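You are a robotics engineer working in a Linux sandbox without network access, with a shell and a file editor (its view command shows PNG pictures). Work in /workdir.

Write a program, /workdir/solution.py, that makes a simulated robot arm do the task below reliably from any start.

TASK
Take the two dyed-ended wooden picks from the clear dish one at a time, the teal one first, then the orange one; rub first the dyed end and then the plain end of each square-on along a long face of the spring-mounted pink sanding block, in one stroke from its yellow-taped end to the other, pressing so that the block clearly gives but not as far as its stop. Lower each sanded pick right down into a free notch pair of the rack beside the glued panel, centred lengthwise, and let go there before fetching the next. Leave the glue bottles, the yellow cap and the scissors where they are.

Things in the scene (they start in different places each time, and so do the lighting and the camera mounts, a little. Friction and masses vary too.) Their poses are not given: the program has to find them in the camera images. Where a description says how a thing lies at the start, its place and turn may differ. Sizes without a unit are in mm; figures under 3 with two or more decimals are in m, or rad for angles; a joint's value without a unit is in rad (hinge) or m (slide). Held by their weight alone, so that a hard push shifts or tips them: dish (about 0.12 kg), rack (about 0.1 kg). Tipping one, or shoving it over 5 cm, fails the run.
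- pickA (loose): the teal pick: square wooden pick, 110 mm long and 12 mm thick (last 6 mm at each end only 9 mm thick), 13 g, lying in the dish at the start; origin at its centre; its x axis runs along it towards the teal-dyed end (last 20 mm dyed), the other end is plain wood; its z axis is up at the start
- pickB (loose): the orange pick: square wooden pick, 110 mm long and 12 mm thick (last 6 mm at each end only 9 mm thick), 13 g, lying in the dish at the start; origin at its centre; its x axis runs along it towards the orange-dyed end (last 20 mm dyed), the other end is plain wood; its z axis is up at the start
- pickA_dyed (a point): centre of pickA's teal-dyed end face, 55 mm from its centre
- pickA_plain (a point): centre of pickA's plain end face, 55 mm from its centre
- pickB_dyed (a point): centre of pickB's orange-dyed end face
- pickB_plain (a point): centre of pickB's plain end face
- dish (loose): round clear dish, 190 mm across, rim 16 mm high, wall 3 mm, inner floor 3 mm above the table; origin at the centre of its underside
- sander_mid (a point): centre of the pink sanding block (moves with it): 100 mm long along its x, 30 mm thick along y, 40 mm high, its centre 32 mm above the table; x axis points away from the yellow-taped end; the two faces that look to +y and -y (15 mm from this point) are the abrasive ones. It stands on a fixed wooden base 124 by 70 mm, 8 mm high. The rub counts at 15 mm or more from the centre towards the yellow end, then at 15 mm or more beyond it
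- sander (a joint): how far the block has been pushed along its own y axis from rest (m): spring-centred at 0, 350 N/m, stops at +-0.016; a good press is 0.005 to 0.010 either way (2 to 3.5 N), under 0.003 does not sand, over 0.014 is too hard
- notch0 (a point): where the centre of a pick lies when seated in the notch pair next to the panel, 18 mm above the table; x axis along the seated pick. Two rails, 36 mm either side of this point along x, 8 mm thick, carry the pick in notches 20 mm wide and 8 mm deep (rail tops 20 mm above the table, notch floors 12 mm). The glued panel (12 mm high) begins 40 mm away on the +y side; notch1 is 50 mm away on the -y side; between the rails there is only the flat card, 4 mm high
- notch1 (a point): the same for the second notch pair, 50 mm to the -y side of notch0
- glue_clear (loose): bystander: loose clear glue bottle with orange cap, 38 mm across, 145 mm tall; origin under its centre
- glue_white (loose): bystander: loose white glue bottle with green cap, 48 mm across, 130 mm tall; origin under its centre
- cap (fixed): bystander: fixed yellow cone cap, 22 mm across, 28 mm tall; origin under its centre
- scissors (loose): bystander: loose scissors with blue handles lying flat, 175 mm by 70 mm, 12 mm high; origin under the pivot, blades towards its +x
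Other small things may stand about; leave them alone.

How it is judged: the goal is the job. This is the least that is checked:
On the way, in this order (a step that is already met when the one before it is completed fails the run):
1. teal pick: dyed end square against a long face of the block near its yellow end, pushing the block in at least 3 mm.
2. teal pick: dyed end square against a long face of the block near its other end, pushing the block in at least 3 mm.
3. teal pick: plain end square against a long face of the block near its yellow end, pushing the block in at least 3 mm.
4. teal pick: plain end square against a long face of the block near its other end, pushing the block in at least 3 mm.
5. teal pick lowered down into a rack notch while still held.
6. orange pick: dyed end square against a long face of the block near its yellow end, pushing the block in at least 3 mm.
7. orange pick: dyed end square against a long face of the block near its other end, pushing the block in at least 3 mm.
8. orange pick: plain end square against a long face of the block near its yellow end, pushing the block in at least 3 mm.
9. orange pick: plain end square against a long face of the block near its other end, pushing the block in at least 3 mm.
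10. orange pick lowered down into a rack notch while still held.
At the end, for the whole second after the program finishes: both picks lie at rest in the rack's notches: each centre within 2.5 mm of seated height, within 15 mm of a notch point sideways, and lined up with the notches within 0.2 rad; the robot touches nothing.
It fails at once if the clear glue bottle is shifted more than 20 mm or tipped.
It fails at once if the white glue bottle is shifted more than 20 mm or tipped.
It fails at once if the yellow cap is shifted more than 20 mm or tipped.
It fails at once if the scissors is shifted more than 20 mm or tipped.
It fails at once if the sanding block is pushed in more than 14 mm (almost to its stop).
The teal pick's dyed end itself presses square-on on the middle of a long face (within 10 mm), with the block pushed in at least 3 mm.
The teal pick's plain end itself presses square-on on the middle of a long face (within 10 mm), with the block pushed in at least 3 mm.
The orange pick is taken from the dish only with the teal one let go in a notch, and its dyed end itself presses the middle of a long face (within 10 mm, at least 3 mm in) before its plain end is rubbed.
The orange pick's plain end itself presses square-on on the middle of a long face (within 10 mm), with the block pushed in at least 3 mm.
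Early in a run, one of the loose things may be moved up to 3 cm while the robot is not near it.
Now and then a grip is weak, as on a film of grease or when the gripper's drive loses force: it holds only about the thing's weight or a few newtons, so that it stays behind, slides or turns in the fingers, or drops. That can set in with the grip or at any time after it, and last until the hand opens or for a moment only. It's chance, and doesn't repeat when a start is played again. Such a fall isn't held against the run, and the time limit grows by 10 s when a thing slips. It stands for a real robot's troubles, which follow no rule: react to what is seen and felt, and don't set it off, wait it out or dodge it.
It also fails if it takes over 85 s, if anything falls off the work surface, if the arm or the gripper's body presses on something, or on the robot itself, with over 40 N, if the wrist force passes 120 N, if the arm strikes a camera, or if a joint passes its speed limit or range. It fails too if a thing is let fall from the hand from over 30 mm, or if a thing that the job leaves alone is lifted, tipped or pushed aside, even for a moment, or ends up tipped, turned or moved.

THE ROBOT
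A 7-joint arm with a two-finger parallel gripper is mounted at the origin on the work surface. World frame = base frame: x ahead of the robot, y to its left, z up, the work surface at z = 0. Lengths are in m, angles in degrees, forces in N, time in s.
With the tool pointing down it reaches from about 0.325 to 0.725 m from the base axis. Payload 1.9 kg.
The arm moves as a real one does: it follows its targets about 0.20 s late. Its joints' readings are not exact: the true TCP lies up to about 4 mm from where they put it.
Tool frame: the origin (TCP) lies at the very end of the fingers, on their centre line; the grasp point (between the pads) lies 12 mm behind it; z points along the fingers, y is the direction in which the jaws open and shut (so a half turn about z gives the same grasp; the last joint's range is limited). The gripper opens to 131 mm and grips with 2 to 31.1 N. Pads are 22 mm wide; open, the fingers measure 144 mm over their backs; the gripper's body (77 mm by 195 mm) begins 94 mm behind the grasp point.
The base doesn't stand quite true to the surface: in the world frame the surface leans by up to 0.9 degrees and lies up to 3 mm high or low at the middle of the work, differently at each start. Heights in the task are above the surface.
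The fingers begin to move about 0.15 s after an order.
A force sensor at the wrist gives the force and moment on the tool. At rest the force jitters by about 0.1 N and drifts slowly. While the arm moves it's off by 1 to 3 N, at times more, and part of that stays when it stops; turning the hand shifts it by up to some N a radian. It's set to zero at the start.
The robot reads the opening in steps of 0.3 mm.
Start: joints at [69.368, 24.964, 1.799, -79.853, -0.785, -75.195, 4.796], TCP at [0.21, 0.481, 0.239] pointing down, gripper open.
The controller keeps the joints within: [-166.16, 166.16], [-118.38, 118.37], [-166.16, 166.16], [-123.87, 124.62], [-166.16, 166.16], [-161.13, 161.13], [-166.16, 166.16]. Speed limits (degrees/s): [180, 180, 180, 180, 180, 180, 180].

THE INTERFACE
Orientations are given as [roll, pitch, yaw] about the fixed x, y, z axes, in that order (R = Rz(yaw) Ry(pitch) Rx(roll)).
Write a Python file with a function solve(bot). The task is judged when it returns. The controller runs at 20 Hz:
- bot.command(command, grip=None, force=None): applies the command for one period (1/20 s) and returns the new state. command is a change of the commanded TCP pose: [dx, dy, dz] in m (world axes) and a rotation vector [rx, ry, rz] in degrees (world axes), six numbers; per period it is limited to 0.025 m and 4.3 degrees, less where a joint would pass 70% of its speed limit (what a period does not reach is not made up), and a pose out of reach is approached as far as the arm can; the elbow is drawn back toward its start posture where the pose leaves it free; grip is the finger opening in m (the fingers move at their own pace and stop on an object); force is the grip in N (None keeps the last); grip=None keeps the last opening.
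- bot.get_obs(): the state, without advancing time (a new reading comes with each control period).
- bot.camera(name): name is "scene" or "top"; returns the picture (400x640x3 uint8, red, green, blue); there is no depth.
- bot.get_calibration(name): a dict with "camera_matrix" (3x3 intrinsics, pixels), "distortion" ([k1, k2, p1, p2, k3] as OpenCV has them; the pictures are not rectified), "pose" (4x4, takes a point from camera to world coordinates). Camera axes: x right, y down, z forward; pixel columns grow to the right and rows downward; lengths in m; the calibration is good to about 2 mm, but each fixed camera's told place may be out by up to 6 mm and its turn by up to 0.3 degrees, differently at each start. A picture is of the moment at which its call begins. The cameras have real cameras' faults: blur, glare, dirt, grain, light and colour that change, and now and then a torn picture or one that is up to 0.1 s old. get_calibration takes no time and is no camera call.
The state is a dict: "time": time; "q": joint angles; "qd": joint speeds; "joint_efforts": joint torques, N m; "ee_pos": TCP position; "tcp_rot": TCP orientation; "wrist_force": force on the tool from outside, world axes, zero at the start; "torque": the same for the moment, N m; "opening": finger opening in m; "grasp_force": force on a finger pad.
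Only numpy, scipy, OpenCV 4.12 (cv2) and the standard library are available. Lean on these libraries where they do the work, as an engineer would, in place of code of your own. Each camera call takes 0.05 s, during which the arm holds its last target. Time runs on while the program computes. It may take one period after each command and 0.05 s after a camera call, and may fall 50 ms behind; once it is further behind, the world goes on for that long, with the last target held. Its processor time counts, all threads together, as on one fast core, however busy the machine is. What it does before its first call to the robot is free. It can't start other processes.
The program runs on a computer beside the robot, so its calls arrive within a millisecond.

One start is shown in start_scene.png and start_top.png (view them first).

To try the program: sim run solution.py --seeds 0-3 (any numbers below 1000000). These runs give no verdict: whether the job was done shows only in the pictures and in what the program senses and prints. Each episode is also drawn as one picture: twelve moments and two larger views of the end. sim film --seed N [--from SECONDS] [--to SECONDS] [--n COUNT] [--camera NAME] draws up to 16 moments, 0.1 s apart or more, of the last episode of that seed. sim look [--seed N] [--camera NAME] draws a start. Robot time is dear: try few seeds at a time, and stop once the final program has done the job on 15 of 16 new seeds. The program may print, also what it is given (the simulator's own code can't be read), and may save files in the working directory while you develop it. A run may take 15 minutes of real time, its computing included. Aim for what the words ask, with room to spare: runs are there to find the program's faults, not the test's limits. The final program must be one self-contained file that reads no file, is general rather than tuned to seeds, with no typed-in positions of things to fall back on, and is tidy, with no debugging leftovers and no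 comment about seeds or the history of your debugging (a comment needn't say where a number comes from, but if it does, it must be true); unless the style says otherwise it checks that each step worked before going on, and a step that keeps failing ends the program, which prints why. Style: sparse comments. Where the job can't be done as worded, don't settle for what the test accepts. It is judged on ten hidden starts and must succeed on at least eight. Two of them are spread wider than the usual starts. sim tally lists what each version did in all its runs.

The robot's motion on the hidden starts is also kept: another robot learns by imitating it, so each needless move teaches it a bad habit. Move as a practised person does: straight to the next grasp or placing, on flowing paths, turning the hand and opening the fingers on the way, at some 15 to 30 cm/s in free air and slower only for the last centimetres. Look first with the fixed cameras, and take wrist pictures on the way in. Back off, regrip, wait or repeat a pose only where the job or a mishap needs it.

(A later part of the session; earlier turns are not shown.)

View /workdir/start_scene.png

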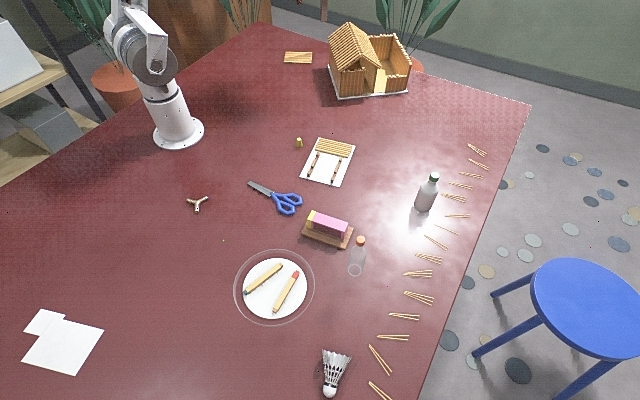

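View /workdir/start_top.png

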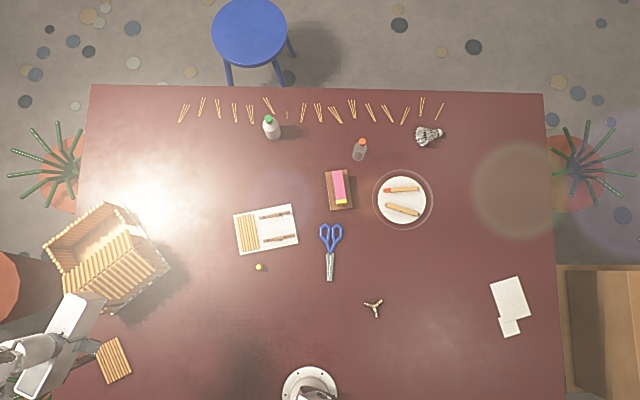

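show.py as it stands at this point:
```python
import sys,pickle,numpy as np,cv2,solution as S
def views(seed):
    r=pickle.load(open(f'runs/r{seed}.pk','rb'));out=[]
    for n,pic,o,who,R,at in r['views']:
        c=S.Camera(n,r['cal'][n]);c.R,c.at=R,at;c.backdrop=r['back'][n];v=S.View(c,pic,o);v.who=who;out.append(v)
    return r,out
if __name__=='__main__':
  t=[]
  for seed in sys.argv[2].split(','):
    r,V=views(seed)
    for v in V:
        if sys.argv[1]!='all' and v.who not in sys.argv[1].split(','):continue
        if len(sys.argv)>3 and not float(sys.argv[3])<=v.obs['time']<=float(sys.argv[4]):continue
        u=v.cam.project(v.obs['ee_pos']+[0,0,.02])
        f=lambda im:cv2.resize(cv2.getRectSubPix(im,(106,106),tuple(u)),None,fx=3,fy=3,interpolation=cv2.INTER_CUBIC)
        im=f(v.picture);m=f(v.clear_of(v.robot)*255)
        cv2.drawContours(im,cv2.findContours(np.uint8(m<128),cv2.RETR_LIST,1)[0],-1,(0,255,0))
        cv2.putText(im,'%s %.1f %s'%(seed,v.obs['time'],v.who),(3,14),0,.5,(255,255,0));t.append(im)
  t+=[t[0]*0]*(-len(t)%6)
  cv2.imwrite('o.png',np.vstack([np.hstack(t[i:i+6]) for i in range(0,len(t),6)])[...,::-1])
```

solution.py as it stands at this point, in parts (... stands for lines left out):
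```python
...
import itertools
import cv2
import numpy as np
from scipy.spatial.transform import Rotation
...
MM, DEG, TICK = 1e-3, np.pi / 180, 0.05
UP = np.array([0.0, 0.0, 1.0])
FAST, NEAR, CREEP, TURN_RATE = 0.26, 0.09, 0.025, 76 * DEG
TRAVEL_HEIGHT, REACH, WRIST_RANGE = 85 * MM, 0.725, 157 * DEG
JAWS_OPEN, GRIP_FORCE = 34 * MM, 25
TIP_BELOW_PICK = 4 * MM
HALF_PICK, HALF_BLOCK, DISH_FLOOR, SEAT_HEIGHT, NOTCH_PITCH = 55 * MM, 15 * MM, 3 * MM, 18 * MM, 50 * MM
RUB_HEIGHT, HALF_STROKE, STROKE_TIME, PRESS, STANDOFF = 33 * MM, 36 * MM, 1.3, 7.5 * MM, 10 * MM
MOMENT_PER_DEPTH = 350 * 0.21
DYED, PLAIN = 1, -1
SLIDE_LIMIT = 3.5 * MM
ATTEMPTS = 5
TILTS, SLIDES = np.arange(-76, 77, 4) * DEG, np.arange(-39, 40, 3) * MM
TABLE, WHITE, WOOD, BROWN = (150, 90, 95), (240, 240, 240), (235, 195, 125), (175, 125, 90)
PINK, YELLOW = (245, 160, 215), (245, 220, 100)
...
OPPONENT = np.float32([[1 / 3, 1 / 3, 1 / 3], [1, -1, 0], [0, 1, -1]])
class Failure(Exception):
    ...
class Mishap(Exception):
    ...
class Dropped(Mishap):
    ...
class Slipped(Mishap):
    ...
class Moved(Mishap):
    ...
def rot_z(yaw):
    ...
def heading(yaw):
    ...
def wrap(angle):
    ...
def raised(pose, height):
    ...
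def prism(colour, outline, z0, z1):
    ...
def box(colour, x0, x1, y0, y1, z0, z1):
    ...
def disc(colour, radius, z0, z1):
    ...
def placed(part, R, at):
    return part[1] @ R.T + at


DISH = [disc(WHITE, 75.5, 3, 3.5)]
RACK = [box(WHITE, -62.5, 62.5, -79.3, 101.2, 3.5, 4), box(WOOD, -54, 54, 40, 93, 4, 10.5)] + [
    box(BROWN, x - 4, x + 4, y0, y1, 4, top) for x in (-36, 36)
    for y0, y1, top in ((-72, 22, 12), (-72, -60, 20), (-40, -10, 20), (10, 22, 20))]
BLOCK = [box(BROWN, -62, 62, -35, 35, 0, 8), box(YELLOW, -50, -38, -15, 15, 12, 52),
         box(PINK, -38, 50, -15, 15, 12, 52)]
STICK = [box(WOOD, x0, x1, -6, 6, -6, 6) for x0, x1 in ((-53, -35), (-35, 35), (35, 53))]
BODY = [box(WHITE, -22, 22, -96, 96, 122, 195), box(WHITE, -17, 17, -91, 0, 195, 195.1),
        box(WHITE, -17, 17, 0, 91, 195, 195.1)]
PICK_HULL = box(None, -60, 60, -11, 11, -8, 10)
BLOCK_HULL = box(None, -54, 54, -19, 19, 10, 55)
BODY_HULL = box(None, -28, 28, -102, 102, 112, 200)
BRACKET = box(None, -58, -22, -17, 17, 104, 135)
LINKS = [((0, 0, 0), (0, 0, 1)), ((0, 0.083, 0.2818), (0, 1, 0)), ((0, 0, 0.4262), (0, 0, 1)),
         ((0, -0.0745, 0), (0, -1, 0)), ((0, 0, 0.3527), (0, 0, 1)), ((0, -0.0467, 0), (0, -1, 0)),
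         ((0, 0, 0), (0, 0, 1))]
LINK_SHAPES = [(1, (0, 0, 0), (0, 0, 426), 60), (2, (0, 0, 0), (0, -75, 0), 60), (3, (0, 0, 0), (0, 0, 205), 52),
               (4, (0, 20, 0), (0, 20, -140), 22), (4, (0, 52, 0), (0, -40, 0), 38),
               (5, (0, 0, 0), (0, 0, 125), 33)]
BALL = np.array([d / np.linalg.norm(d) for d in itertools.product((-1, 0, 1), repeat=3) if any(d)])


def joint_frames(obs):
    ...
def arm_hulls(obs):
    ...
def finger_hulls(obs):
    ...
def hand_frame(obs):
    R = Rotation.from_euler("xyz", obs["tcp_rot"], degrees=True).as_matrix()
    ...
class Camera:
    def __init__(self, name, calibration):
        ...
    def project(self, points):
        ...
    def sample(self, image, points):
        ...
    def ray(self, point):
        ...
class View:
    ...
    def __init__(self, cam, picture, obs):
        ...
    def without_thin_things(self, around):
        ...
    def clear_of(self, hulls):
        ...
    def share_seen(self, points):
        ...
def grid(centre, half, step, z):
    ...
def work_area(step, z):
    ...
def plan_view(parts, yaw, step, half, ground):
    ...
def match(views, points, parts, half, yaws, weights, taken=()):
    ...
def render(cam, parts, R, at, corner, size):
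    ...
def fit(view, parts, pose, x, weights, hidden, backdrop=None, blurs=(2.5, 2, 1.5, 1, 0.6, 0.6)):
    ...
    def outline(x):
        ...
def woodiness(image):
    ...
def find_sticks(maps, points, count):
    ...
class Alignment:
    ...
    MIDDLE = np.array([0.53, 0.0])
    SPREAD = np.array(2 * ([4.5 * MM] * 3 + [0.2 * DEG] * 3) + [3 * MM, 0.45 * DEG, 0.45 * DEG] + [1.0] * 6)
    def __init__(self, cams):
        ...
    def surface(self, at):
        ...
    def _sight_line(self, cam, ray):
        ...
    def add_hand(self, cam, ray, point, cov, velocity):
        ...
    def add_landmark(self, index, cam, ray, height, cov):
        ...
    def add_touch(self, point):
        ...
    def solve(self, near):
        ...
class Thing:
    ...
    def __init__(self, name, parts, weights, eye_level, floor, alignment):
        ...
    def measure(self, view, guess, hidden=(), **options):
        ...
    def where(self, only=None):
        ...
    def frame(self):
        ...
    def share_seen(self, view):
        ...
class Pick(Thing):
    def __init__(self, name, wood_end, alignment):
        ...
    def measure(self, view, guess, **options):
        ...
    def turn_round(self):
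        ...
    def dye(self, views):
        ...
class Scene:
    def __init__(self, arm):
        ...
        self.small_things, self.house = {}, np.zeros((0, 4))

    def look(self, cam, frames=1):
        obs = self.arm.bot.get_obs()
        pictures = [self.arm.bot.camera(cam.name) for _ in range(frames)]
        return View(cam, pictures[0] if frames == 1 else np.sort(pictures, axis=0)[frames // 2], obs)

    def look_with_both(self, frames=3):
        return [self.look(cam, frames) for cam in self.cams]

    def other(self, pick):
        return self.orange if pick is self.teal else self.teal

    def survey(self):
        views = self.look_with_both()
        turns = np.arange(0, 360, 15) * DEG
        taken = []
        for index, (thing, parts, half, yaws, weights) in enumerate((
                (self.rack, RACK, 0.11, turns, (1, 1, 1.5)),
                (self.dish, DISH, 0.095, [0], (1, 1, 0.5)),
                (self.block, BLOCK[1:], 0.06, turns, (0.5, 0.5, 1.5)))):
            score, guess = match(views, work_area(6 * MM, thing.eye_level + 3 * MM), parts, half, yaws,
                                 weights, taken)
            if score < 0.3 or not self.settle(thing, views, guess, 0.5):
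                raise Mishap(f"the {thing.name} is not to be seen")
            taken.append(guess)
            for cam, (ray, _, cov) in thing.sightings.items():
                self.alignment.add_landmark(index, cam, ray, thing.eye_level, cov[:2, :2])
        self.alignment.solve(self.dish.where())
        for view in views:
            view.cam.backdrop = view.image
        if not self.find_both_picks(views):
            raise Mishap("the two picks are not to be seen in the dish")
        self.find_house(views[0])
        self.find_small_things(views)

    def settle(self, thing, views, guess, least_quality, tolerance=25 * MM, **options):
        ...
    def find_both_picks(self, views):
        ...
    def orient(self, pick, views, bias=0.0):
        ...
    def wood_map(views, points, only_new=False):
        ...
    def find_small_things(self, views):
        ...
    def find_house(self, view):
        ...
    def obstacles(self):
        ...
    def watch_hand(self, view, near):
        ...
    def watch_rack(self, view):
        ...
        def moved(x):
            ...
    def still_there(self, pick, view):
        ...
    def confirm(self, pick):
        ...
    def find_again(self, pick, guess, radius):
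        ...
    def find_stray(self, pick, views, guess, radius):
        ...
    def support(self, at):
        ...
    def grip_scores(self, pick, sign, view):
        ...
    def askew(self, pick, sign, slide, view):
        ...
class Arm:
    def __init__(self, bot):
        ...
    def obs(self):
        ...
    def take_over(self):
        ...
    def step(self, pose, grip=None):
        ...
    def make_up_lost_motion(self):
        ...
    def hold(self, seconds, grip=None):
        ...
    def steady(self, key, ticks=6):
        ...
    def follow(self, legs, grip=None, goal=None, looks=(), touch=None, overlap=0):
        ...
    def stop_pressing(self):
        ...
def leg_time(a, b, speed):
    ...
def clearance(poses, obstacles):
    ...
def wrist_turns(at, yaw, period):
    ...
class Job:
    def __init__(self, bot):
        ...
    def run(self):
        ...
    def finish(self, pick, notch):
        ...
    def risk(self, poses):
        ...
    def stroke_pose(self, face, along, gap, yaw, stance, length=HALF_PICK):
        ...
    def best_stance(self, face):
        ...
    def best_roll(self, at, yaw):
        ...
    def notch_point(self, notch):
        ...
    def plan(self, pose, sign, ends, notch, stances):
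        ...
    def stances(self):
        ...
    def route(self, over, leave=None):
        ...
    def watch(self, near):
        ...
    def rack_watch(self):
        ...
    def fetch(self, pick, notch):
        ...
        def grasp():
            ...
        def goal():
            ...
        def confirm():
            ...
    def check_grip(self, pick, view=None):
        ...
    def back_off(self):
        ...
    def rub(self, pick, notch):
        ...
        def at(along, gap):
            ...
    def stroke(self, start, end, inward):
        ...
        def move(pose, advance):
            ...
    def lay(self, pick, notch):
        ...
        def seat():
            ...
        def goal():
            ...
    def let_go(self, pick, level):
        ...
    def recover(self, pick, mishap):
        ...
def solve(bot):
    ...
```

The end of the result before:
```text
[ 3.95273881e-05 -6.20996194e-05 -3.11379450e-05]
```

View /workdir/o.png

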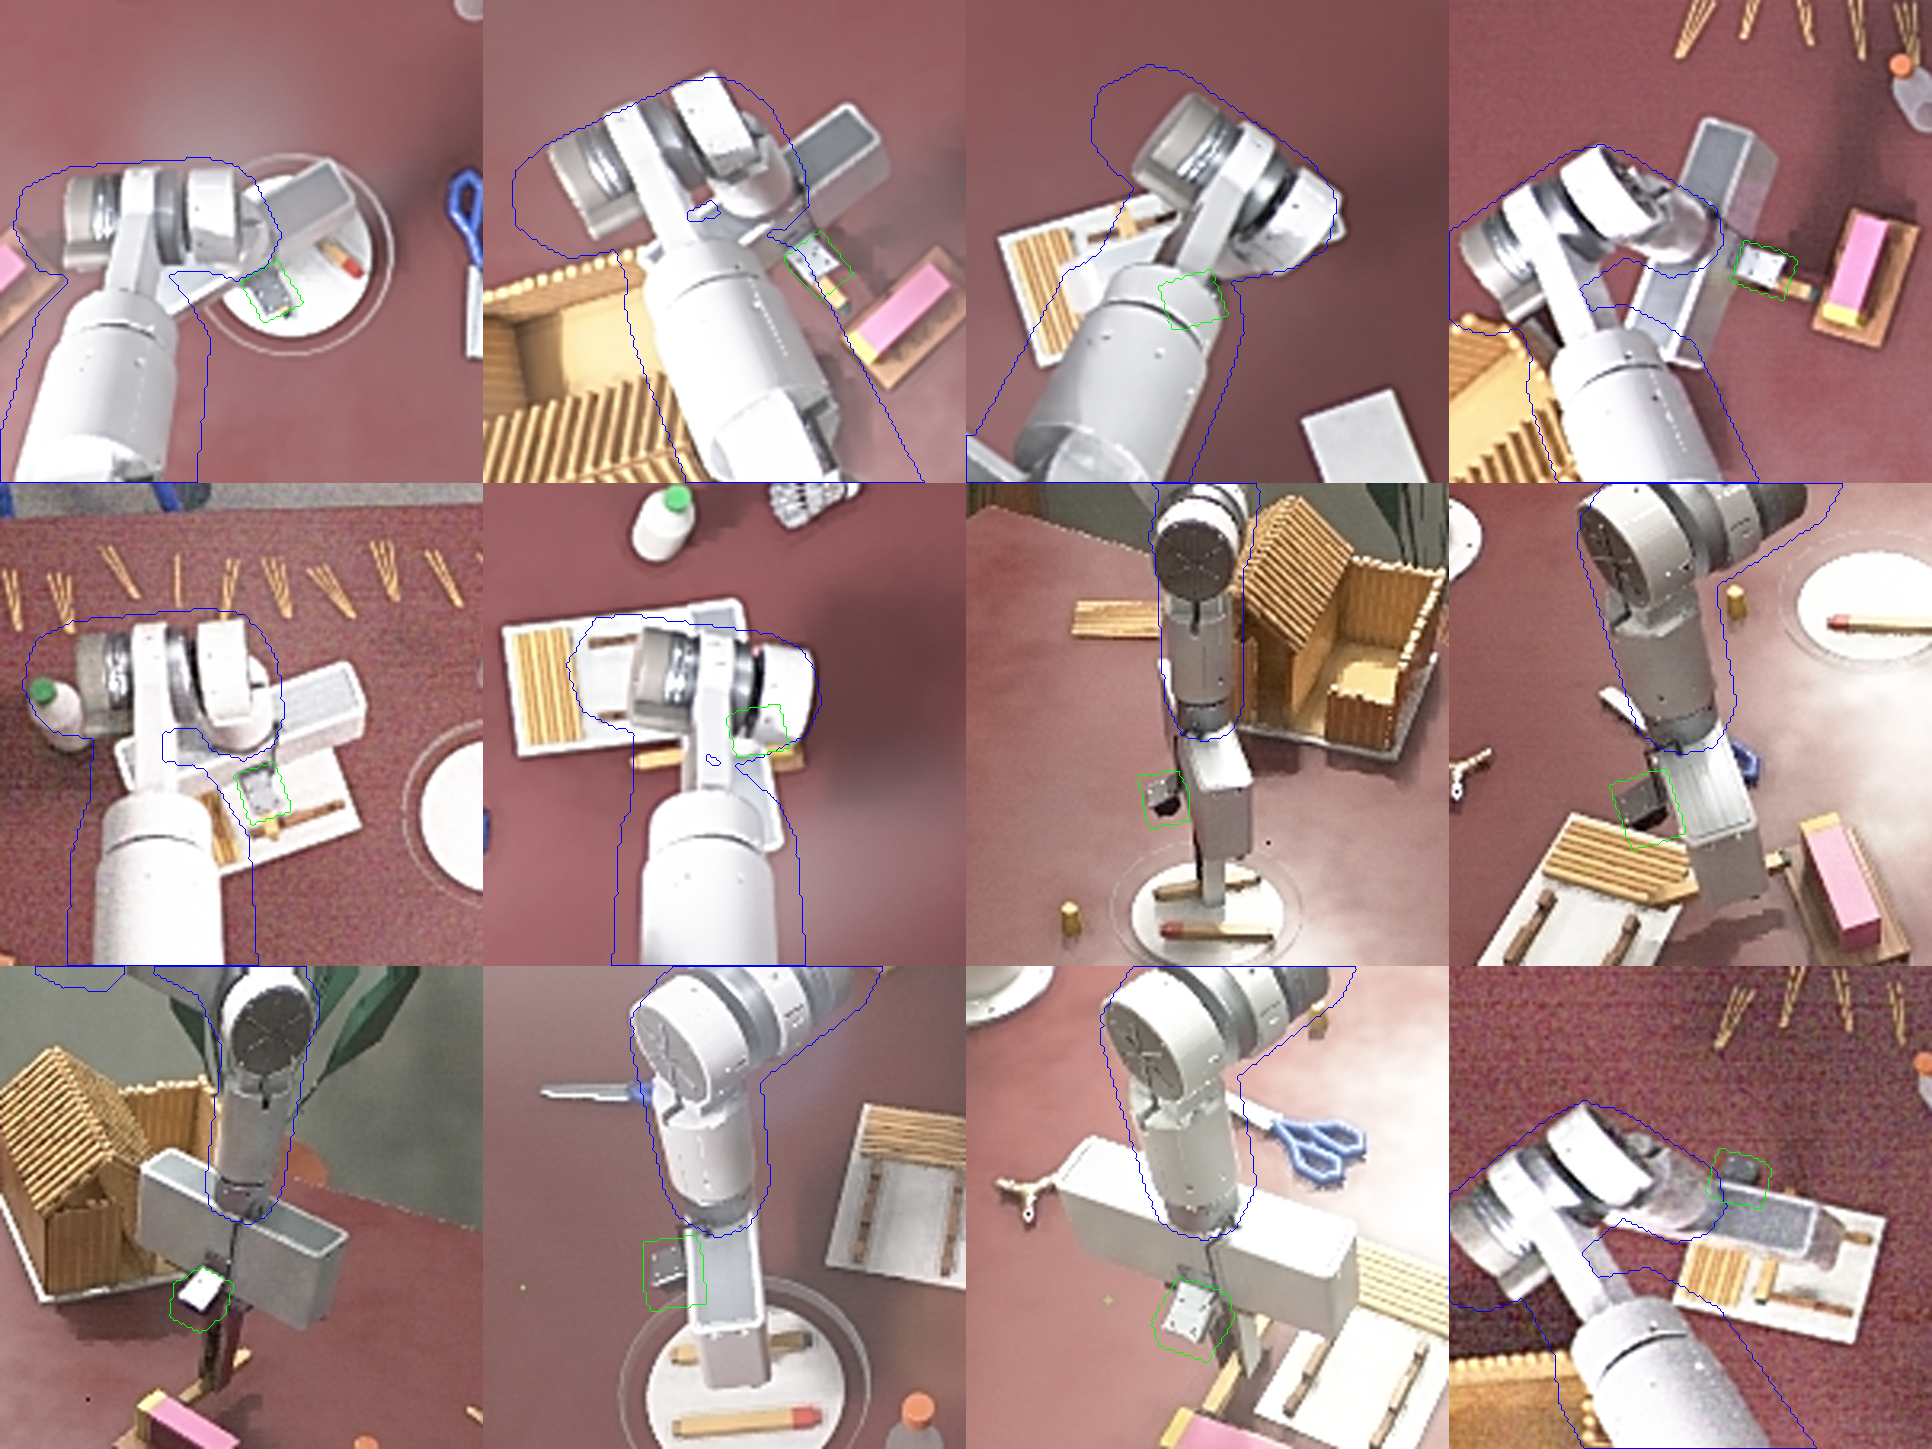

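```bash
cd /workdir; sed -i 's/(4, (0, 52, 0), (0, -40, 0), 38)/(4, (0, 38, 0), (0, -40, 0), 38)/' solution.py
cat > t12.py <<'E'
from show import *
np.set_printoptions(precision=2,suppress=True,linewidth=200)
seeds=(0,5,6,7,9,10,11,16,17,22,13,23)
def body(p):
    w,l,z0,z1,ins,ch=p
    return [S.box(0,-w,w,-l,l,z0,z1),S.box(0,ins-w,w-ins,ins-l,0,z1,z1+.1),S.box(0,ins-w,w-ins,0,l-ins,z1,z1+.1)]
def f(v,p,x,bl):
    R,tcp=S.hand_frame(v.obs)
    return S.fit(v,body(p),lambda x:(R,tcp+[x[0],x[1],0]),x,(1,1.5,1),v.links+[S.placed(S.BRACKET,R,tcp)],v.cam.backdrop,blurs=bl)
p=np.array([22,96,122,195,5,0.]);W=[]
for s in seeds:
    r,V=views(s)
    for v in [v for v in V if v.who in('fetch','rub')][:6]:
        x,_,q=f(v,p,[0,0],(2,1,.6,.6))
        if q>.8:W.append([v,x])
print(len(W))
def cost(p):return np.mean([np.log(1-f(v,p,x,(.6,.6))[2]) for v,x in W])
for it in range(3):
    for w in W:w[1]=f(w[0],p,w[1],(.6,.6))[0]
    for i in (0,1,2,4):
        d=np.eye(6)[i]*1.2;a,b,c0=cost(p-d),cost(p+d),cost(p)
        p+=d*np.clip((a-b)/(2*max(a+b-2*c0,1e-4)),-1.2,1.2)
    print(p,c0)
E
export OMP_NUM_THREADS=1; python3 t12.py
```

```text
59
[ 21.94  96.67 122.62 195.     3.56   0.  ] -2.6740837360461924
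[ 21.71  96.65 121.93 195.     3.24   0.  ] -2.713573278453042
[ 21.59  96.61 121.88 195.     3.02   0.  ] -2.7155343646827097
```

```bash
cd /workdir; cat > t13.py <<'E'
from show import *
import sys,os
def body(w=21.7,l=96.6,z0=122,z1=195,ins=3.2):
    return [S.box(0,-w,w,-l,l,z0,z1),S.box(0,ins-w,w-ins,ins-l,0,z1,z1+.1),S.box(0,ins-w,w-ins,0,l-ins,z1,z1+.1)]
D={}
for s in map(int,sys.argv[1:]):
    r,V=views(s);H=[];T=np.array([o['time'] for o in r['log']]);P=np.array([o['ee_pos'] for o in r['log']]);Y=np.unwrap(np.radians([o['tcp_rot'][2] for o in r['log']]))
    for v in V[2:]:
        if v.who=='look_with_both':continue
        i=min(np.searchsorted(T,v.obs['time']-1e-6),len(T)-1);vel=(P[i]-P[i-1])/(T[i]-T[i-1]);om=(Y[i]-Y[i-1])/(T[i]-T[i-1])
        R,tcp=S.hand_frame(v.obs);v.cam.R,v.cam.at=r['cams'][v.cam.name]
        x,cov,q=S.fit(v,body(),lambda x:(R,tcp+[x[0],x[1],0]),[0,0],(1,1.5,1),v.links+[S.placed(S.BRACKET,R,tcp)],v.cam.backdrop)
        m=tcp+.17*R[:,2]
        H.append(dict(t=v.obs['time'],cam=v.cam.name,ray=v.cam.ray(m+[*x,0]),pt=m,cov=cov,q=q,v=vel,om=om,obs=v.obs,R=R,who=v.who))
    D[s]=dict(H=H,ev=[e for e in r['ev'] if e[0] in('lm','touch','letgo')],cal=r['cal'],log=r['log'],rack=r['rack'])
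pickle.dump(D,open('H.pk','wb'))
E
cat > t14.py <<'E'
import pickle,numpy as np,solution as S,sys
np.set_printoptions(precision=1,suppress=True,linewidth=220)
D=pickle.load(open('H.pk','rb'));MM=1e-3;DEG=S.DEG
Q0=np.array([69.368,24.964,1.799,-79.853,-0.785,-75.195,4.796])
def jac(obs,p): return np.array([np.cross(R@np.array(l[1]),p-at) for (at,R),l in zip(S.joint_frames(obs),S.LINKS)]).T
N=15+6+7+2+4
def line(d,name,ray):
    c=S.Camera(name,d['cal'][name]);k=int(name=='scene');dd=c.told_R@ray;M=np.c_[np.eye(2),-dd[:2]/dd[2]];A=np.zeros((2,N))
    A[:,6*k:6*k+6]=-M@np.c_[np.eye(3),np.cross(np.eye(3),dd).T];A[:,28+k]=-M@c.told_R@(ray*[1,1,0])
    return A,M,c.told_at+dd
def solve(d,tmax,near,o):
    rows=[]
    for e in d['ev']:
        if e[0]=='lm':
            ray,h,cov=e[4];A,M,t=line(d,e[3],ray);A[:,12:15]=np.outer(M[:,2],np.r_[1,t[:2]-[.53,0]]);A[:,15+2*e[2]:17+2*e[2]]=np.eye(2);rows.append((A,M@(t-h*S.UP),cov,t,None))
        if e[0]=='touch' and e[1]<min(tmax,7):
            A=np.zeros((1,N));A[0,12:15]=np.r_[1,e[2][:2]-[.53,0]];ob=min(d['log'],key=lambda x:abs(x['time']-e[1]));A[0,21:28]=-jac(ob,e[2])[2];rows.append((A,e[2][2:],np.eye(1)*.4e-3**2,e[2],None))
    for h in d['H']:
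        if h['t']<tmax and h['q']>o['q'] and np.linalg.norm(h['v'])<o['vmax'] and abs(h['om'])<.5:
            A,M,t=line(d,h['cam'],h['ray']);A[:,21:28]=M@jac(h['obs'],h['pt']);s=.02*M@h['v']
            rows.append((A,M@(t-h['pt']-h['R']@o['off']+o['lat']*h['v']),o['k']*h['cov']+np.eye(2)*o['fl']**2+np.outer(s,s),t,h))
    sp=np.array(2*([4*MM]*3+[.17*DEG]*3)+[3*MM,.45*DEG,.45*DEG]+[1]*6+[o['j']*DEG]*7+[o['f']]*2+[0]*4)
    B=[np.linalg.solve(np.linalg.cholesky(c+np.eye(len(b))*(o['loc']*np.linalg.norm((t-near)[:2]))**2),np.c_[A*sp,b]) for A,b,c,t,_ in rows]
    own=np.repeat(np.arange(len(B)),[len(b) for b in B]);B=np.vstack(B);A,b=B[:,:-1],B[:,-1];w=np.ones(len(b))
    for _ in range(8):
        x=np.linalg.solve(A.T@(w[:,None]*A)+np.eye(N),A.T@(w*b));w=1/(1+np.bincount(own,(A@x-b)**2)/5)[own]
    x=x*sp
    return x,[(h,b-A@x) for A,b,c,t,h in rows if h]
def ev(o,verb=0):
    E1,E2=[],[]
    for s,d in D.items():
        l=[]
        for e in d['ev']:
            if e[0]=='touch' and e[1]<7 or e[0]=='letgo':
                p=e[2].copy()
                if e[0]=='letgo':
                    if np.linalg.norm((p-d['rack'][1])[:2])>.08 or (s==9 and e[1]>30) or (s==11 and 0):continue
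                    p[2]=min(x['ee_pos'][2] for x in d['log'] if e[1]-.5<x['time']<=e[1])+.004-.018
                x,_=solve(d,e[1]-.01,p,o);ob=min(d['log'],key=lambda x:abs(x['time']-e[1]))
                err=(p[2]+jac(ob,p)[2]@x[21:28]-x[12:15]@np.r_[1,p[:2]-[.53,0]])*1e3;(E1 if e[0]=='touch' else E2).append(err);l.append(err)
        if verb:
            x,res=solve(d,99,p,dict(o,loc=0));print(s,np.array(l),'joints',x[21:28]/DEG*10,'t0',(d['log'][0]['q']-Q0)*-10,'f',x[28:30]*1e3,'res',[np.median([np.hypot(*r)*1e3 for h,r in res if h['cam']==c]).round(1) for c in('top','scene')])
    return 'dish %.1f+-%.1f seat %.1f+-%.1f max %.1f'%(np.mean(E1),np.std(E1),np.mean(E2),np.std(E2),np.max(np.abs(E2-np.mean(E2))))
base=dict(q=.6,vmax=.16,off=np.zeros(3),lat=0,k=3,fl=.8*MM,j=0,f=0,loc=.007)
if __name__=='__main__':
  for ch in ({},dict(loc=0),dict(loc=0,j=.15),dict(loc=0,j=.15,f=.003),dict(loc=.003,j=.15,f=.003),dict(loc=.007,j=.15,f=.003),dict(loc=.003,j=.15,f=.003,q=.85),dict(loc=.003,j=.15,f=.003,k=10,fl=.5*MM),dict(loc=.003,j=.15,f=.003,vmax=.3)): print(ch,ev(dict(base,**ch)))
  o=dict(base,loc=0,j=.15,f=.003);ev(o,1)
  X,Y=[],[]
  for d in D.values():
    for h,r in solve(d,99,np.zeros(3),o)[1]:
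        M=line(d,h['cam'],h['ray'])[1]
        if np.hypot(*r)<.004:X.append(np.c_[M@h['R'],-M@h['v']]);Y.append(r)
  print(np.linalg.lstsq(np.vstack(X),np.concatenate(Y),rcond=None)[0]*1e3)
E
export OMP_NUM_THREADS=1; python3 t13.py 0 5 6 7 9 10 11 16 17 22 13 23; python3 t14.py
```

```text
{} dish 2.2+-2.0 seat 2.1+-1.5 max 2.9
{'loc': 0} dish 2.6+-2.0 seat 0.7+-1.8 max 3.3
{'loc': 0, 'j': 0.15} dish 2.9+-2.0 seat 0.9+-1.7 max 3.0
{'loc': 0, 'j': 0.15, 'f': 0.003} dish 2.9+-2.0 seat 0.8+-1.8 max 3.2
{'loc': 0.003, 'j': 0.15, 'f': 0.003} dish 2.8+-2.0 seat 1.8+-1.6 max 3.5
{'loc': 0.007, 'j': 0.15, 'f': 0.003} dish 2.5+-2.0 seat 2.3+-1.5 max 3.0
{'loc': 0.003, 'j': 0.15, 'f': 0.003, 'q': 0.85} dish 2.5+-2.3 seat 1.4+-1.5 max 3.1
{'loc': 0.003, 'j': 0.15, 'f': 0.003, 'k': 10, 'fl': 0.0005} dish 2.7+-2.0 seat 1.7+-1.6 max 3.1
{'loc': 0.003, 'j': 0.15, 'f': 0.003, 'vmax': 0.3} dish 2.8+-1.9 seat 1.8+-1.6 max 3.5
0 [ 4.6 -1.2 -2.4] joints [-1.6 -0.6 -1.3  1.8 -0.8  0.4  0. ] t0 [-0.  -0.  -0.9  0.  -1.1  0.1 -0. ] f [-0.8 -3.2] res [np.float64(0.6), np.float64(0.4)]
5 [1.7 0.8 1.7] joints [-0.8  0.1 -0.7  1.5 -0.4  0.3  0. ] t0 [-0.  -0.  -0.9  0.1 -1.1  0.   0. ] f [-0.8 -1.1] res [np.float64(0.9), np.float64(0.3)]
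6 [4.6 2.1 2.6] joints [ 0.2 -0.5  0.   0.6  0.1 -0.2  0. ] t0 [-0.1  0.  -0.9  3.5 -1.1  0.   0. ] f [-1.1 -2.3] res [np.float64(1.6), np.float64(0.9)]
7 [ 2.8 -1.9 -0.1] joints [-1.1  0.7 -0.9  1.8 -0.4  0.2  0. ] t0 [ 0.  -0.  -0.8  0.1 -1.1  0.   0. ] f [-0.6 -2.1] res [np.float64(1.0), np.float64(0.4)]
9 [1.7 3.8] joints [-1.3 -0.8 -1.4  2.7 -0.5  0.7  0. ] t0 [-0.1 -5.2 -0.9  0.1 -1.1  0.1  0. ] f [-0.3 -0.4] res [np.float64(0.7), np.float64(0.1)]
10 [ 6.  -0.2  0.4] joints [-1.  -1.1 -0.6  1.3 -0.3  0.1  0. ] t0 [-0.1 -0.  -0.9  0.  -1.1  0.1  0. ] f [-0.2 -1.4] res [np.float64(0.6), np.float64(0.2)]
11 [-1.8 -0.2  3. ] joints [-1.3 -1.2 -1.3 -0.1 -0.3 -0.1 -0. ] t0 [ 0.  -5.3 -0.7  0.1 -1.1  0.   0. ] f [-3.8 -0.8] res [np.float64(0.8), np.float64(0.8)]
16 [ 4.3 -1.1  0.2] joints [-1.5 -0.6 -1.4  1.  -0.3  0.   0. ] t0 [-0.  -0.  -0.8  3.6 -1.1  0.1 -0. ] f [-1.4 -0.7] res [np.float64(0.3), np.float64(0.8)]
17 [4.  2.6 2.5] joints [-0.4 -0.8 -0.6  0.8 -0.  -0.   0. ] t0 [-0.  -0.  -0.8  3.5 -1.1 -0.  -0. ] f [-1.4 -1.5] res [np.float64(0.4), np.float64(0.3)]
22 [ 1.2 -0.4  0.2] joints [-1.2 -0.6 -0.8  1.3 -0.  -0.2  0. ] t0 [-0.1 -0.  -0.8  3.6 -1.1  0.   0. ] f [-1.   0.4] res [np.float64(1.0), np.float64(0.4)]
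13 [ 3.3 -0.9  1.2] joints [-0.9 -0.7 -0.8  1.4 -0.3  0.2  0. ] t0 [-0.1 -0.  -0.9  3.5 -1.1  0.   0. ] f [-2.4 -0.5] res [np.float64(0.7), np.float64(0.3)]
23 [2.4 2.4 4. ] joints [-1.9 -0.6 -1.6  2.1 -0.4  0.3  0. ] t0 [ 0.  -5.2 -0.7  0.1 -1.1  0.1  0. ] f [-1.   0.4] res [np.float64(0.4), np.float64(0.5)]
[ 0.  -0.1  0.2  1.8]
```

```bash
cd /workdir; python3 - <<'E'
s=open('t14.py').read()
s=s.replace("if e[1]-.5<x['time']<=e[1])+.004-.018","if e[1]-.5<x['time']<=e[1])+depth(d,e[1],o)-.018")
s=s.replace("def ev(o,verb=0):",'''def depth(d,t,o):
    if not o['dep']:return .004
    L=d['log'];i=[i for i in range(1,len(L)) if L[i]['time']<t and L[i]['opening']<.013<=L[i-1]['opening']][-1]
    z=[e[2][2] for e in d['ev'] if e[0]=='touch'][0]
    return z+.006-L[i]['ee_pos'][2]
def ev(o,verb=0):''').replace("base=dict(","base=dict(dep=1,pm=np.zeros(7),")
s=s.replace("    B=[np.l","    x0=np.zeros(N);x0[21:28]=o['pm']*DEG\n    B=[np.l").replace("np.c_[A*sp,b]","np.c_[A*sp,b-A@x0]").replace("x=x*sp","x=x*sp+x0")
open('t14.py','w').write(s)
E
cat > t15.py <<'E'
from t14 import *
base['off']=np.array([0,0,.002]);pm=np.array([-.12,-.07,-.11,.16,-.04,.02,0])
for ch in (dict(dep=0),{},dict(loc=.004),dict(loc=.012),dict(pm=pm,loc=.003),dict(pm=pm,loc=.003,j=.08),dict(loc=.003,j=.15),dict(loc=0,j=.15),dict(k=10,fl=.5*MM),dict(q=.8),dict(vmax=.11),dict(vmax=.05)): print(ch,ev(dict(base,**ch)))
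ev(dict(base,j=.15,loc=.003),1)
E
python3 t15.py
```

```text
{'dep': 0} dish 1.2+-2.0 seat 0.7+-1.4 max 2.7
{} dish 1.2+-2.0 seat -1.4+-1.4 max 3.4
{'loc': 0.004} dish 1.3+-1.9 seat -1.6+-1.5 max 3.2
{'loc': 0.012} dish 1.1+-2.0 seat -1.3+-1.4 max 3.5
{'pm': array([-0.1, -0.1, -0.1,  0.2, -0. ,  0. ,  0. ]), 'loc': 0.003} dish 1.9+-1.9 seat -1.4+-1.5 max 3.2
{'pm': array([-0.1, -0.1, -0.1,  0.2, -0. ,  0. ,  0. ]), 'loc': 0.003, 'j': 0.08} dish 1.9+-1.9 seat -1.4+-1.5 max 3.2
{'loc': 0.003, 'j': 0.15} dish 1.5+-2.0 seat -1.6+-1.5 max 3.3
{'loc': 0, 'j': 0.15} dish 1.6+-1.9 seat -2.1+-1.4 max 3.1
{'k': 10, 'fl': 0.0005} dish 1.2+-1.9 seat -1.5+-1.4 max 3.3
{'q': 0.8} dish 1.2+-2.0 seat -1.5+-1.3 max 2.8
{'vmax': 0.11} dish 0.1+-2.1 seat -1.9+-1.5 max 4.0
{'vmax': 0.05} dish 0.3+-2.0 seat -2.2+-1.4 max 3.6
0 [ 3.2 -2.3 -1.7] joints [-1.6 -0.5 -1.5  1.8 -0.7  0.4  0. ] t0 [-0.  -0.  -0.9  0.  -1.1  0.1 -0. ] f [0. 0.] res [np.float64(0.6), np.float64(0.6)]
5 [ 0.1 -2.1 -2.9] joints [-0.7  0.3 -0.8  1.6 -0.4  0.4  0. ] t0 [-0.  -0.  -0.9  0.1 -1.1  0.   0. ] f [0. 0.] res [np.float64(0.9), np.float64(0.3)]
6 [3.1 1.5 0.6] joints [ 0.2 -0.3 -0.1  0.6  0.1 -0.1  0. ] t0 [-0.1  0.  -0.9  3.5 -1.1  0.   0. ] f [0. 0.] res [np.float64(1.6), np.float64(0.8)]
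7 [ 1.  -4.8 -2.9] joints [-1.2  0.8 -0.9  1.7 -0.4  0.2  0. ] t0 [ 0.  -0.  -0.8  0.1 -1.1  0.   0. ] f [0. 0.] res [np.float64(1.0), np.float64(0.4)]
9 [1. 1.] joints [-1.3 -0.5 -1.4  2.5 -0.5  0.7  0. ] t0 [-0.1 -5.2 -0.9  0.1 -1.1  0.1  0. ] f [0. 0.] res [np.float64(0.7), np.float64(0.1)]
10 [ 4.5 -1.2 -0.3] joints [-1.  -0.7 -0.7  1.2 -0.3  0.2  0. ] t0 [-0.1 -0.  -0.9  0.  -1.1  0.1  0. ] f [0. 0.] res [np.float64(0.5), np.float64(0.2)]
11 [-3.4 -2.1 -0.4] joints [-1.2 -1.2 -1.4  0.1 -0.3  0.   0. ] t0 [ 0.  -5.3 -0.7  0.1 -1.1  0.   0. ] f [0. 0.] res [np.float64(0.7), np.float64(0.6)]
16 [ 2.8 -2.7 -3. ] joints [-1.5 -0.3 -1.3  1.  -0.2  0.1  0. ] t0 [-0.  -0.  -0.8  3.6 -1.1  0.1 -0. ] f [0. 0.] res [np.float64(0.3), np.float64(0.7)]
17 [ 2.8 -1.1 -1.2] joints [-0.4 -0.5 -0.7  0.8 -0.   0.   0. ] t0 [-0.  -0.  -0.8  3.5 -1.1 -0.  -0. ] f [0. 0.] res [np.float64(0.3), np.float64(0.2)]
22 [-0.2 -2.7 -2.9] joints [-1.2 -0.3 -0.7  1.2  0.  -0.1  0. ] t0 [-0.1 -0.  -0.8  3.6 -1.1  0.   0. ] f [0. 0.] res [np.float64(0.9), np.float64(0.4)]
13 [ 1.9 -2.4 -1.7] joints [-0.9 -0.5 -1.   1.6 -0.3  0.3  0. ] t0 [-0.1 -0.  -0.9  3.5 -1.1  0.   0. ] f [0. 0.] res [np.float64(0.6), np.float64(0.3)]
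23 [ 1.  -0.2 -0.6] joints [-1.9 -0.2 -1.5  1.9 -0.4  0.3  0. ] t0 [ 0.  -5.2 -0.7  0.1 -1.1  0.1  0. ] f [0. 0.] res [np.float64(0.4), np.float64(0.5)]
```

```bash
cd /workdir; cat > t16.py <<'E'
from show import *
np.set_printoptions(precision=1,suppress=True,linewidth=200)
rows=[]
for seed,key,t0,t1 in (('9','dish',0,26),('16','dish',21,32),('7','dish',22,34)):
    r,V=views(seed);t=[]
    for v in V:
        if v.cam.name=='scene' and t0<=v.obs['time']<t1:
            u=v.cam.project(r[key][1]);im=cv2.resize(cv2.getRectSubPix(v.picture,(100,100),tuple(u)),None,fx=2.7,fy=2.7,interpolation=cv2.INTER_CUBIC)
            cv2.putText(im,'%s %.1f'%(seed,v.obs['time']),(3,14),0,.5,(255,255,0));t.append(im)
    if len(t)>7:t=t[:5]+t[-2:]
    t=(t+[t[0]*0]*14)[:7];rows+=[np.hstack(t)]
cv2.imwrite('o.png',np.vstack(rows)[...,::-1])
for s,a,b in((9,3.7,4.9),(16,23.9,24.7),(7,24.5,25.6),(17,4.1,5.)):
  r,V=views(s);print(s)
  for o in r['log']:
    if a<o['time']<b:print('%.2f'%o['time'],o['ee_pos']*1e3,o['cmd'][:3]*1e3,o['wrist_force'],o['torque']*100,'%.1f %.1f'%(o['opening']*1e3,o['grasp_force']))
E
python3 t16.py
```

View /workdir/o.png

```text
9
3.71 [435.1 209.6  14.1] [432.3 208.8   6.7] [-0.5 -0.9 -0.1] [-0.2  0.7  0.6] 34.0 0.0
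3.76 [434.4 209.6  11.3] [432.3 208.7   5.4] [-0.2 -0.5 -0.7] [-1.   1.1 -0.2] 34.0 0.0
3.81 [434.1 209.3   9. ] [432.2 208.7   4.1] [-0.  -0.1 -0.4] [ 0.  -0.3  0.6] 34.0 0.0
3.86 [433.9 209.2   7.1] [432.2 208.7   2.9] [ 0.1 -0.8  0.2] [-0.4  0.2 -0.7] 34.0 0.0
3.91 [433.8 209.    5.4] [432.2 208.7   1.6] [-0.5 -0.7  0.1] [-0.2  0.   0.7] 34.0 0.0
3.96 [433.9 208.9   4. ] [432.2 208.7   0.4] [-0.  -0.1 -0.1] [-0.3 -0.1  0.5] 34.0 0.0
4.01 [433.8 208.8   2.6] [432.2 208.7  -0.9] [-0.  -0.  -0.2] [-1.4  0.3  0.8] 34.0 0.0
4.06 [433.9 208.8   2. ] [432.2 208.7  -2.1] [-1.8  0.2  7.9] [ 2.2 56.1  3.5] 34.0 3.7
4.11 [433.9 208.8   1.9] [432.2 208.7   6. ] [-3.1 -0.2 14.3] [ 9.1 94.   4.8] 34.0 7.3
4.16 [433.9 208.8   1.9] [432.2 208.7   6. ] [-3.6 -0.2 15.1] [ 17.7 104.2   3.8] 34.0 7.6
4.21 [433.9 208.8   2. ] [432.2 208.7   3. ] [-2.4  0.   8.5] [ 6.  65.1  3.5] 34.0 4.4
4.26 [433.9 208.8   2.1] [432.2 208.7   4. ] [-1.4 -0.2  4.2] [ 3.  35.5  1.9] 34.0 2.1
4.31 [433.9 208.8   2.1] [432.2 208.7   4. ] [-1.   0.1  4.4] [ 4.4 30.7  1.9] 34.0 2.2
4.41 [433.8 208.8   2.1] [432.2 208.7   4. ] [-0.9  0.3  3.3] [ 6.3 21.5  0.9] 34.0 1.7
4.51 [433.5 209.7   2.1] [432.2 208.7   4. ] [-1.   1.2  2.5] [23.1 18.7  0.1] 20.7 1.3
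4.56 [433.7 209.2   2.1] [432.2 208.7   4. ] [-0.5  0.3  2.7] [ 7.3  5.6 -1. ] 11.7 25.3
4.61 [433.9 208.7   2.1] [432.2 208.7   4. ] [-0.4  0.6  2. ] [19.3  8.5 -0.1] 11.7 25.5
4.66 [433.9 208.6   2.1] [432.2 208.7   4.2] [-0.2  0.3  1.5] [12.1  2.9  0.6] 11.7 25.5
4.71 [433.9 208.6   2.1] [432.2 208.7   5.4] [-0.   0.4  1.2] [14.5 -0.7  0.1] 11.7 25.4
4.76 [433.8 208.4   2.2] [432.2 208.7   8.2] [ 0.4 -0.2  0.3] [ 8.4 -4.5  0.2] 11.7 25.1
4.81 [433.1 207.8   2.4] [432.2 208.7  13.4] [ 0.1 -0.2 -0.5] [-1.4  0.  -0.2] 11.7 24.9
4.86 [432.6 207.4   3.5] [432.2 208.7  21.2] [-0.  -0.3 -0.9] [-0.6 -0.9  0.5] 11.7 24.9
16
23.94 [ 626.1 -228.2   67.9] [ 626.9 -231.9   43.4] [-0.7 -0.4  0.3] [-5.4  4.5 -0.1] 34.0 0.0
23.99 [ 626.6 -229.8   60.9] [ 626.9 -231.9   38.4] [-0.7 -0.6  1.2] [-2.7  0.3 -0.5] 34.0 0.0
24.04 [ 626.7 -230.1   54. ] [ 626.9 -231.9   33.7] [-0.3 -0.7  0. ] [-1.9  1.7 -1.2] 34.0 0.0
24.09 [ 626.8 -230.    47.6] [ 626.9 -231.9   29.3] [-0.7  0.6 -0.6] [-1.3  0.1 -1. ] 34.0 0.0
24.14 [ 627.  -230.    41.9] [ 626.9 -231.9   24.9] [-0.9  0.3  0.2] [-2.   0.8 -2.3] 34.0 0.0
24.19 [ 627.3 -230.    36.9] [ 626.9 -231.9   20.8] [-0.2  0.3 -0.1] [-1.   2.1 -0.8] 34.0 0.0
24.24 [ 627.4 -230.2   32.3] [ 626.9 -231.9   17.2] [0.1 0.3 0.7] [-1.1  1.3 -1.2] 34.0 0.0
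24.29 [ 627.3 -230.7   27.9] [ 626.9 -231.9   14.1] [0.3 0.1 0.3] [-1.   1.1 -0.9] 34.0 0.0
24.34 [ 627.1 -231.3   23.7] [ 626.9 -231.9   11.7] [ 0.2 -0.   0.8] [-1.7  0.8 -1. ] 34.0 0.0
24.39 [ 626.9 -231.5   19.7] [ 626.9 -231.9   10. ] [-0.   0.5 -0.2] [-2.3  2.2 -1.1] 34.0 0.0
24.44 [ 627.4 -232.2   17.1] [ 626.9 -231.9    9. ] [-1.  -0.2  7. ] [-28.4   4.2  -1.4] 34.0 3.6
24.49 [ 628.8 -234.    16.7] [ 626.9 -231.9   21.1] [ 0.1 -0.9  3.5] [-22.3 -11.2  -0.7] 34.0 1.7
24.54 [ 627.3 -233.5   14.1] [ 626.9 -231.9   21.1] [-0.1  0.  -0.6] [-3.9 -0.3 -0.5] 34.0 0.0
24.59 [ 624.9 -231.2   11.9] [ 626.9 -231.9   18.1] [-1.   0.5 -1.2] [3.3 4.7 0.2] 34.0 0.0
7
24.52 [634.1 -31.8  15.3] [633.1 -30.9   7.6] [-0.3 -0.7 -0.3] [-2.3  0.9 -1.2] 34.0 0.0
24.57 [634.  -31.7  12.5] [633.1 -30.9   7. ] [-0.7 -0.3 -0.1] [-2.7  1.8 -0.7] 34.0 0.0
24.62 [634.  -31.7  10.3] [633.1 -30.9   6.8] [-0.6 -0.3 -0.2] [-3.2  2.  -1.5] 34.0 0.0
24.67 [634.1 -31.6   8.8] [633.1 -30.9   6.7] [-0.7 -0.6  0. ] [-2.4  2.1 -0.5] 34.0 0.0
24.72 [634.1 -31.6   7.7] [633.1 -30.9   6.7] [-0.5 -0.7  0. ] [-3.2  1.2 -0.5] 34.0 0.0
24.77 [634.1 -31.5   7.1] [633.1 -30.9   6.7] [-0.6 -0.3 -0. ] [-1.9  1.7 -0.1] 34.0 0.0
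24.82 [634.  -31.5   6.6] [633.1 -30.9   6.7] [-0.3 -0.3  0.3] [-1.8  1.6 -0.4] 34.0 0.0
24.92 [633.7 -31.5   6. ] [633.1 -30.9   6.7] [-0.2 -0.4  0.1] [-1.9  2.  -0.7] 29.4 0.0
25.02 [633.9 -31.4   6. ] [633.1 -30.9   6.7] [-0.1 -0.6  0.4] [-2.1  1.9 -1.2] 11.7 25.1
25.07 [634.1 -31.4   6. ] [633.1 -30.9   6.7] [-0.4 -0.6 -0. ] [-3.1  0.3 -0.6] 11.7 25.0
25.12 [634.1 -31.4   6. ] [633.1 -30.9   7. ] [-0.3 -0.5  0.2] [-2.   1.6 -1.2] 11.7 25.0
25.17 [634.1 -31.4   6. ] [633.1 -30.9   8.1] [-0.6 -0.4  0.2] [-2.3  3.  -1.1] 11.7 25.0
25.22 [634.1 -31.4   6. ] [633.1 -30.9  11. ] [-0.4 -0.7 -0.2] [-3.4  2.1 -0.9] 11.7 18.7
25.27 [634.2 -31.4   6.2] [633.1 -30.9  16.2] [-0.5 -0.3 -0.1] [-2.9  1.  -1.4] 12.1 3.3
25.32 [633.7 -31.3   6.8] [633.1 -30.9  24. ] [-0.1 -0.3 -0.5] [-3.5 -0.1 -0.6] 12.1 0.6
25.37 [632.9 -31.2   8.7] [633.1 -30.9  34.1] [-0.3 -0.3 -0.4] [-3.   1.7  0. ] 12.1 0.4
25.42 [632.7 -31.2  13.1] [632.9 -30.7  45.8] [-0.2 -0.9 -0.9] [-2.4  3.2 -1.3] 12.1 0.4
25.47 [633.1 -31.3  20.1] [632.2 -29.9  57.4] [ 0.2 -0.8 -0.9] [-3.2  0.9 -1. ] 8.3 0.0
Traceback (most recent call last):
  File "/workdir/t16.py", line 16, in <module>
    if a<o['time']<b:print('%.2f'%o['time'],o['ee_pos']*1e3,o['cmd'][:3]*1e3,o['wrist_force'],o['torque']*100,'%.1f %.1f'%(o['opening']*1e3,o['grasp_force']))
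                                                            ~^^^^^^^
KeyError: 'cmd'
```

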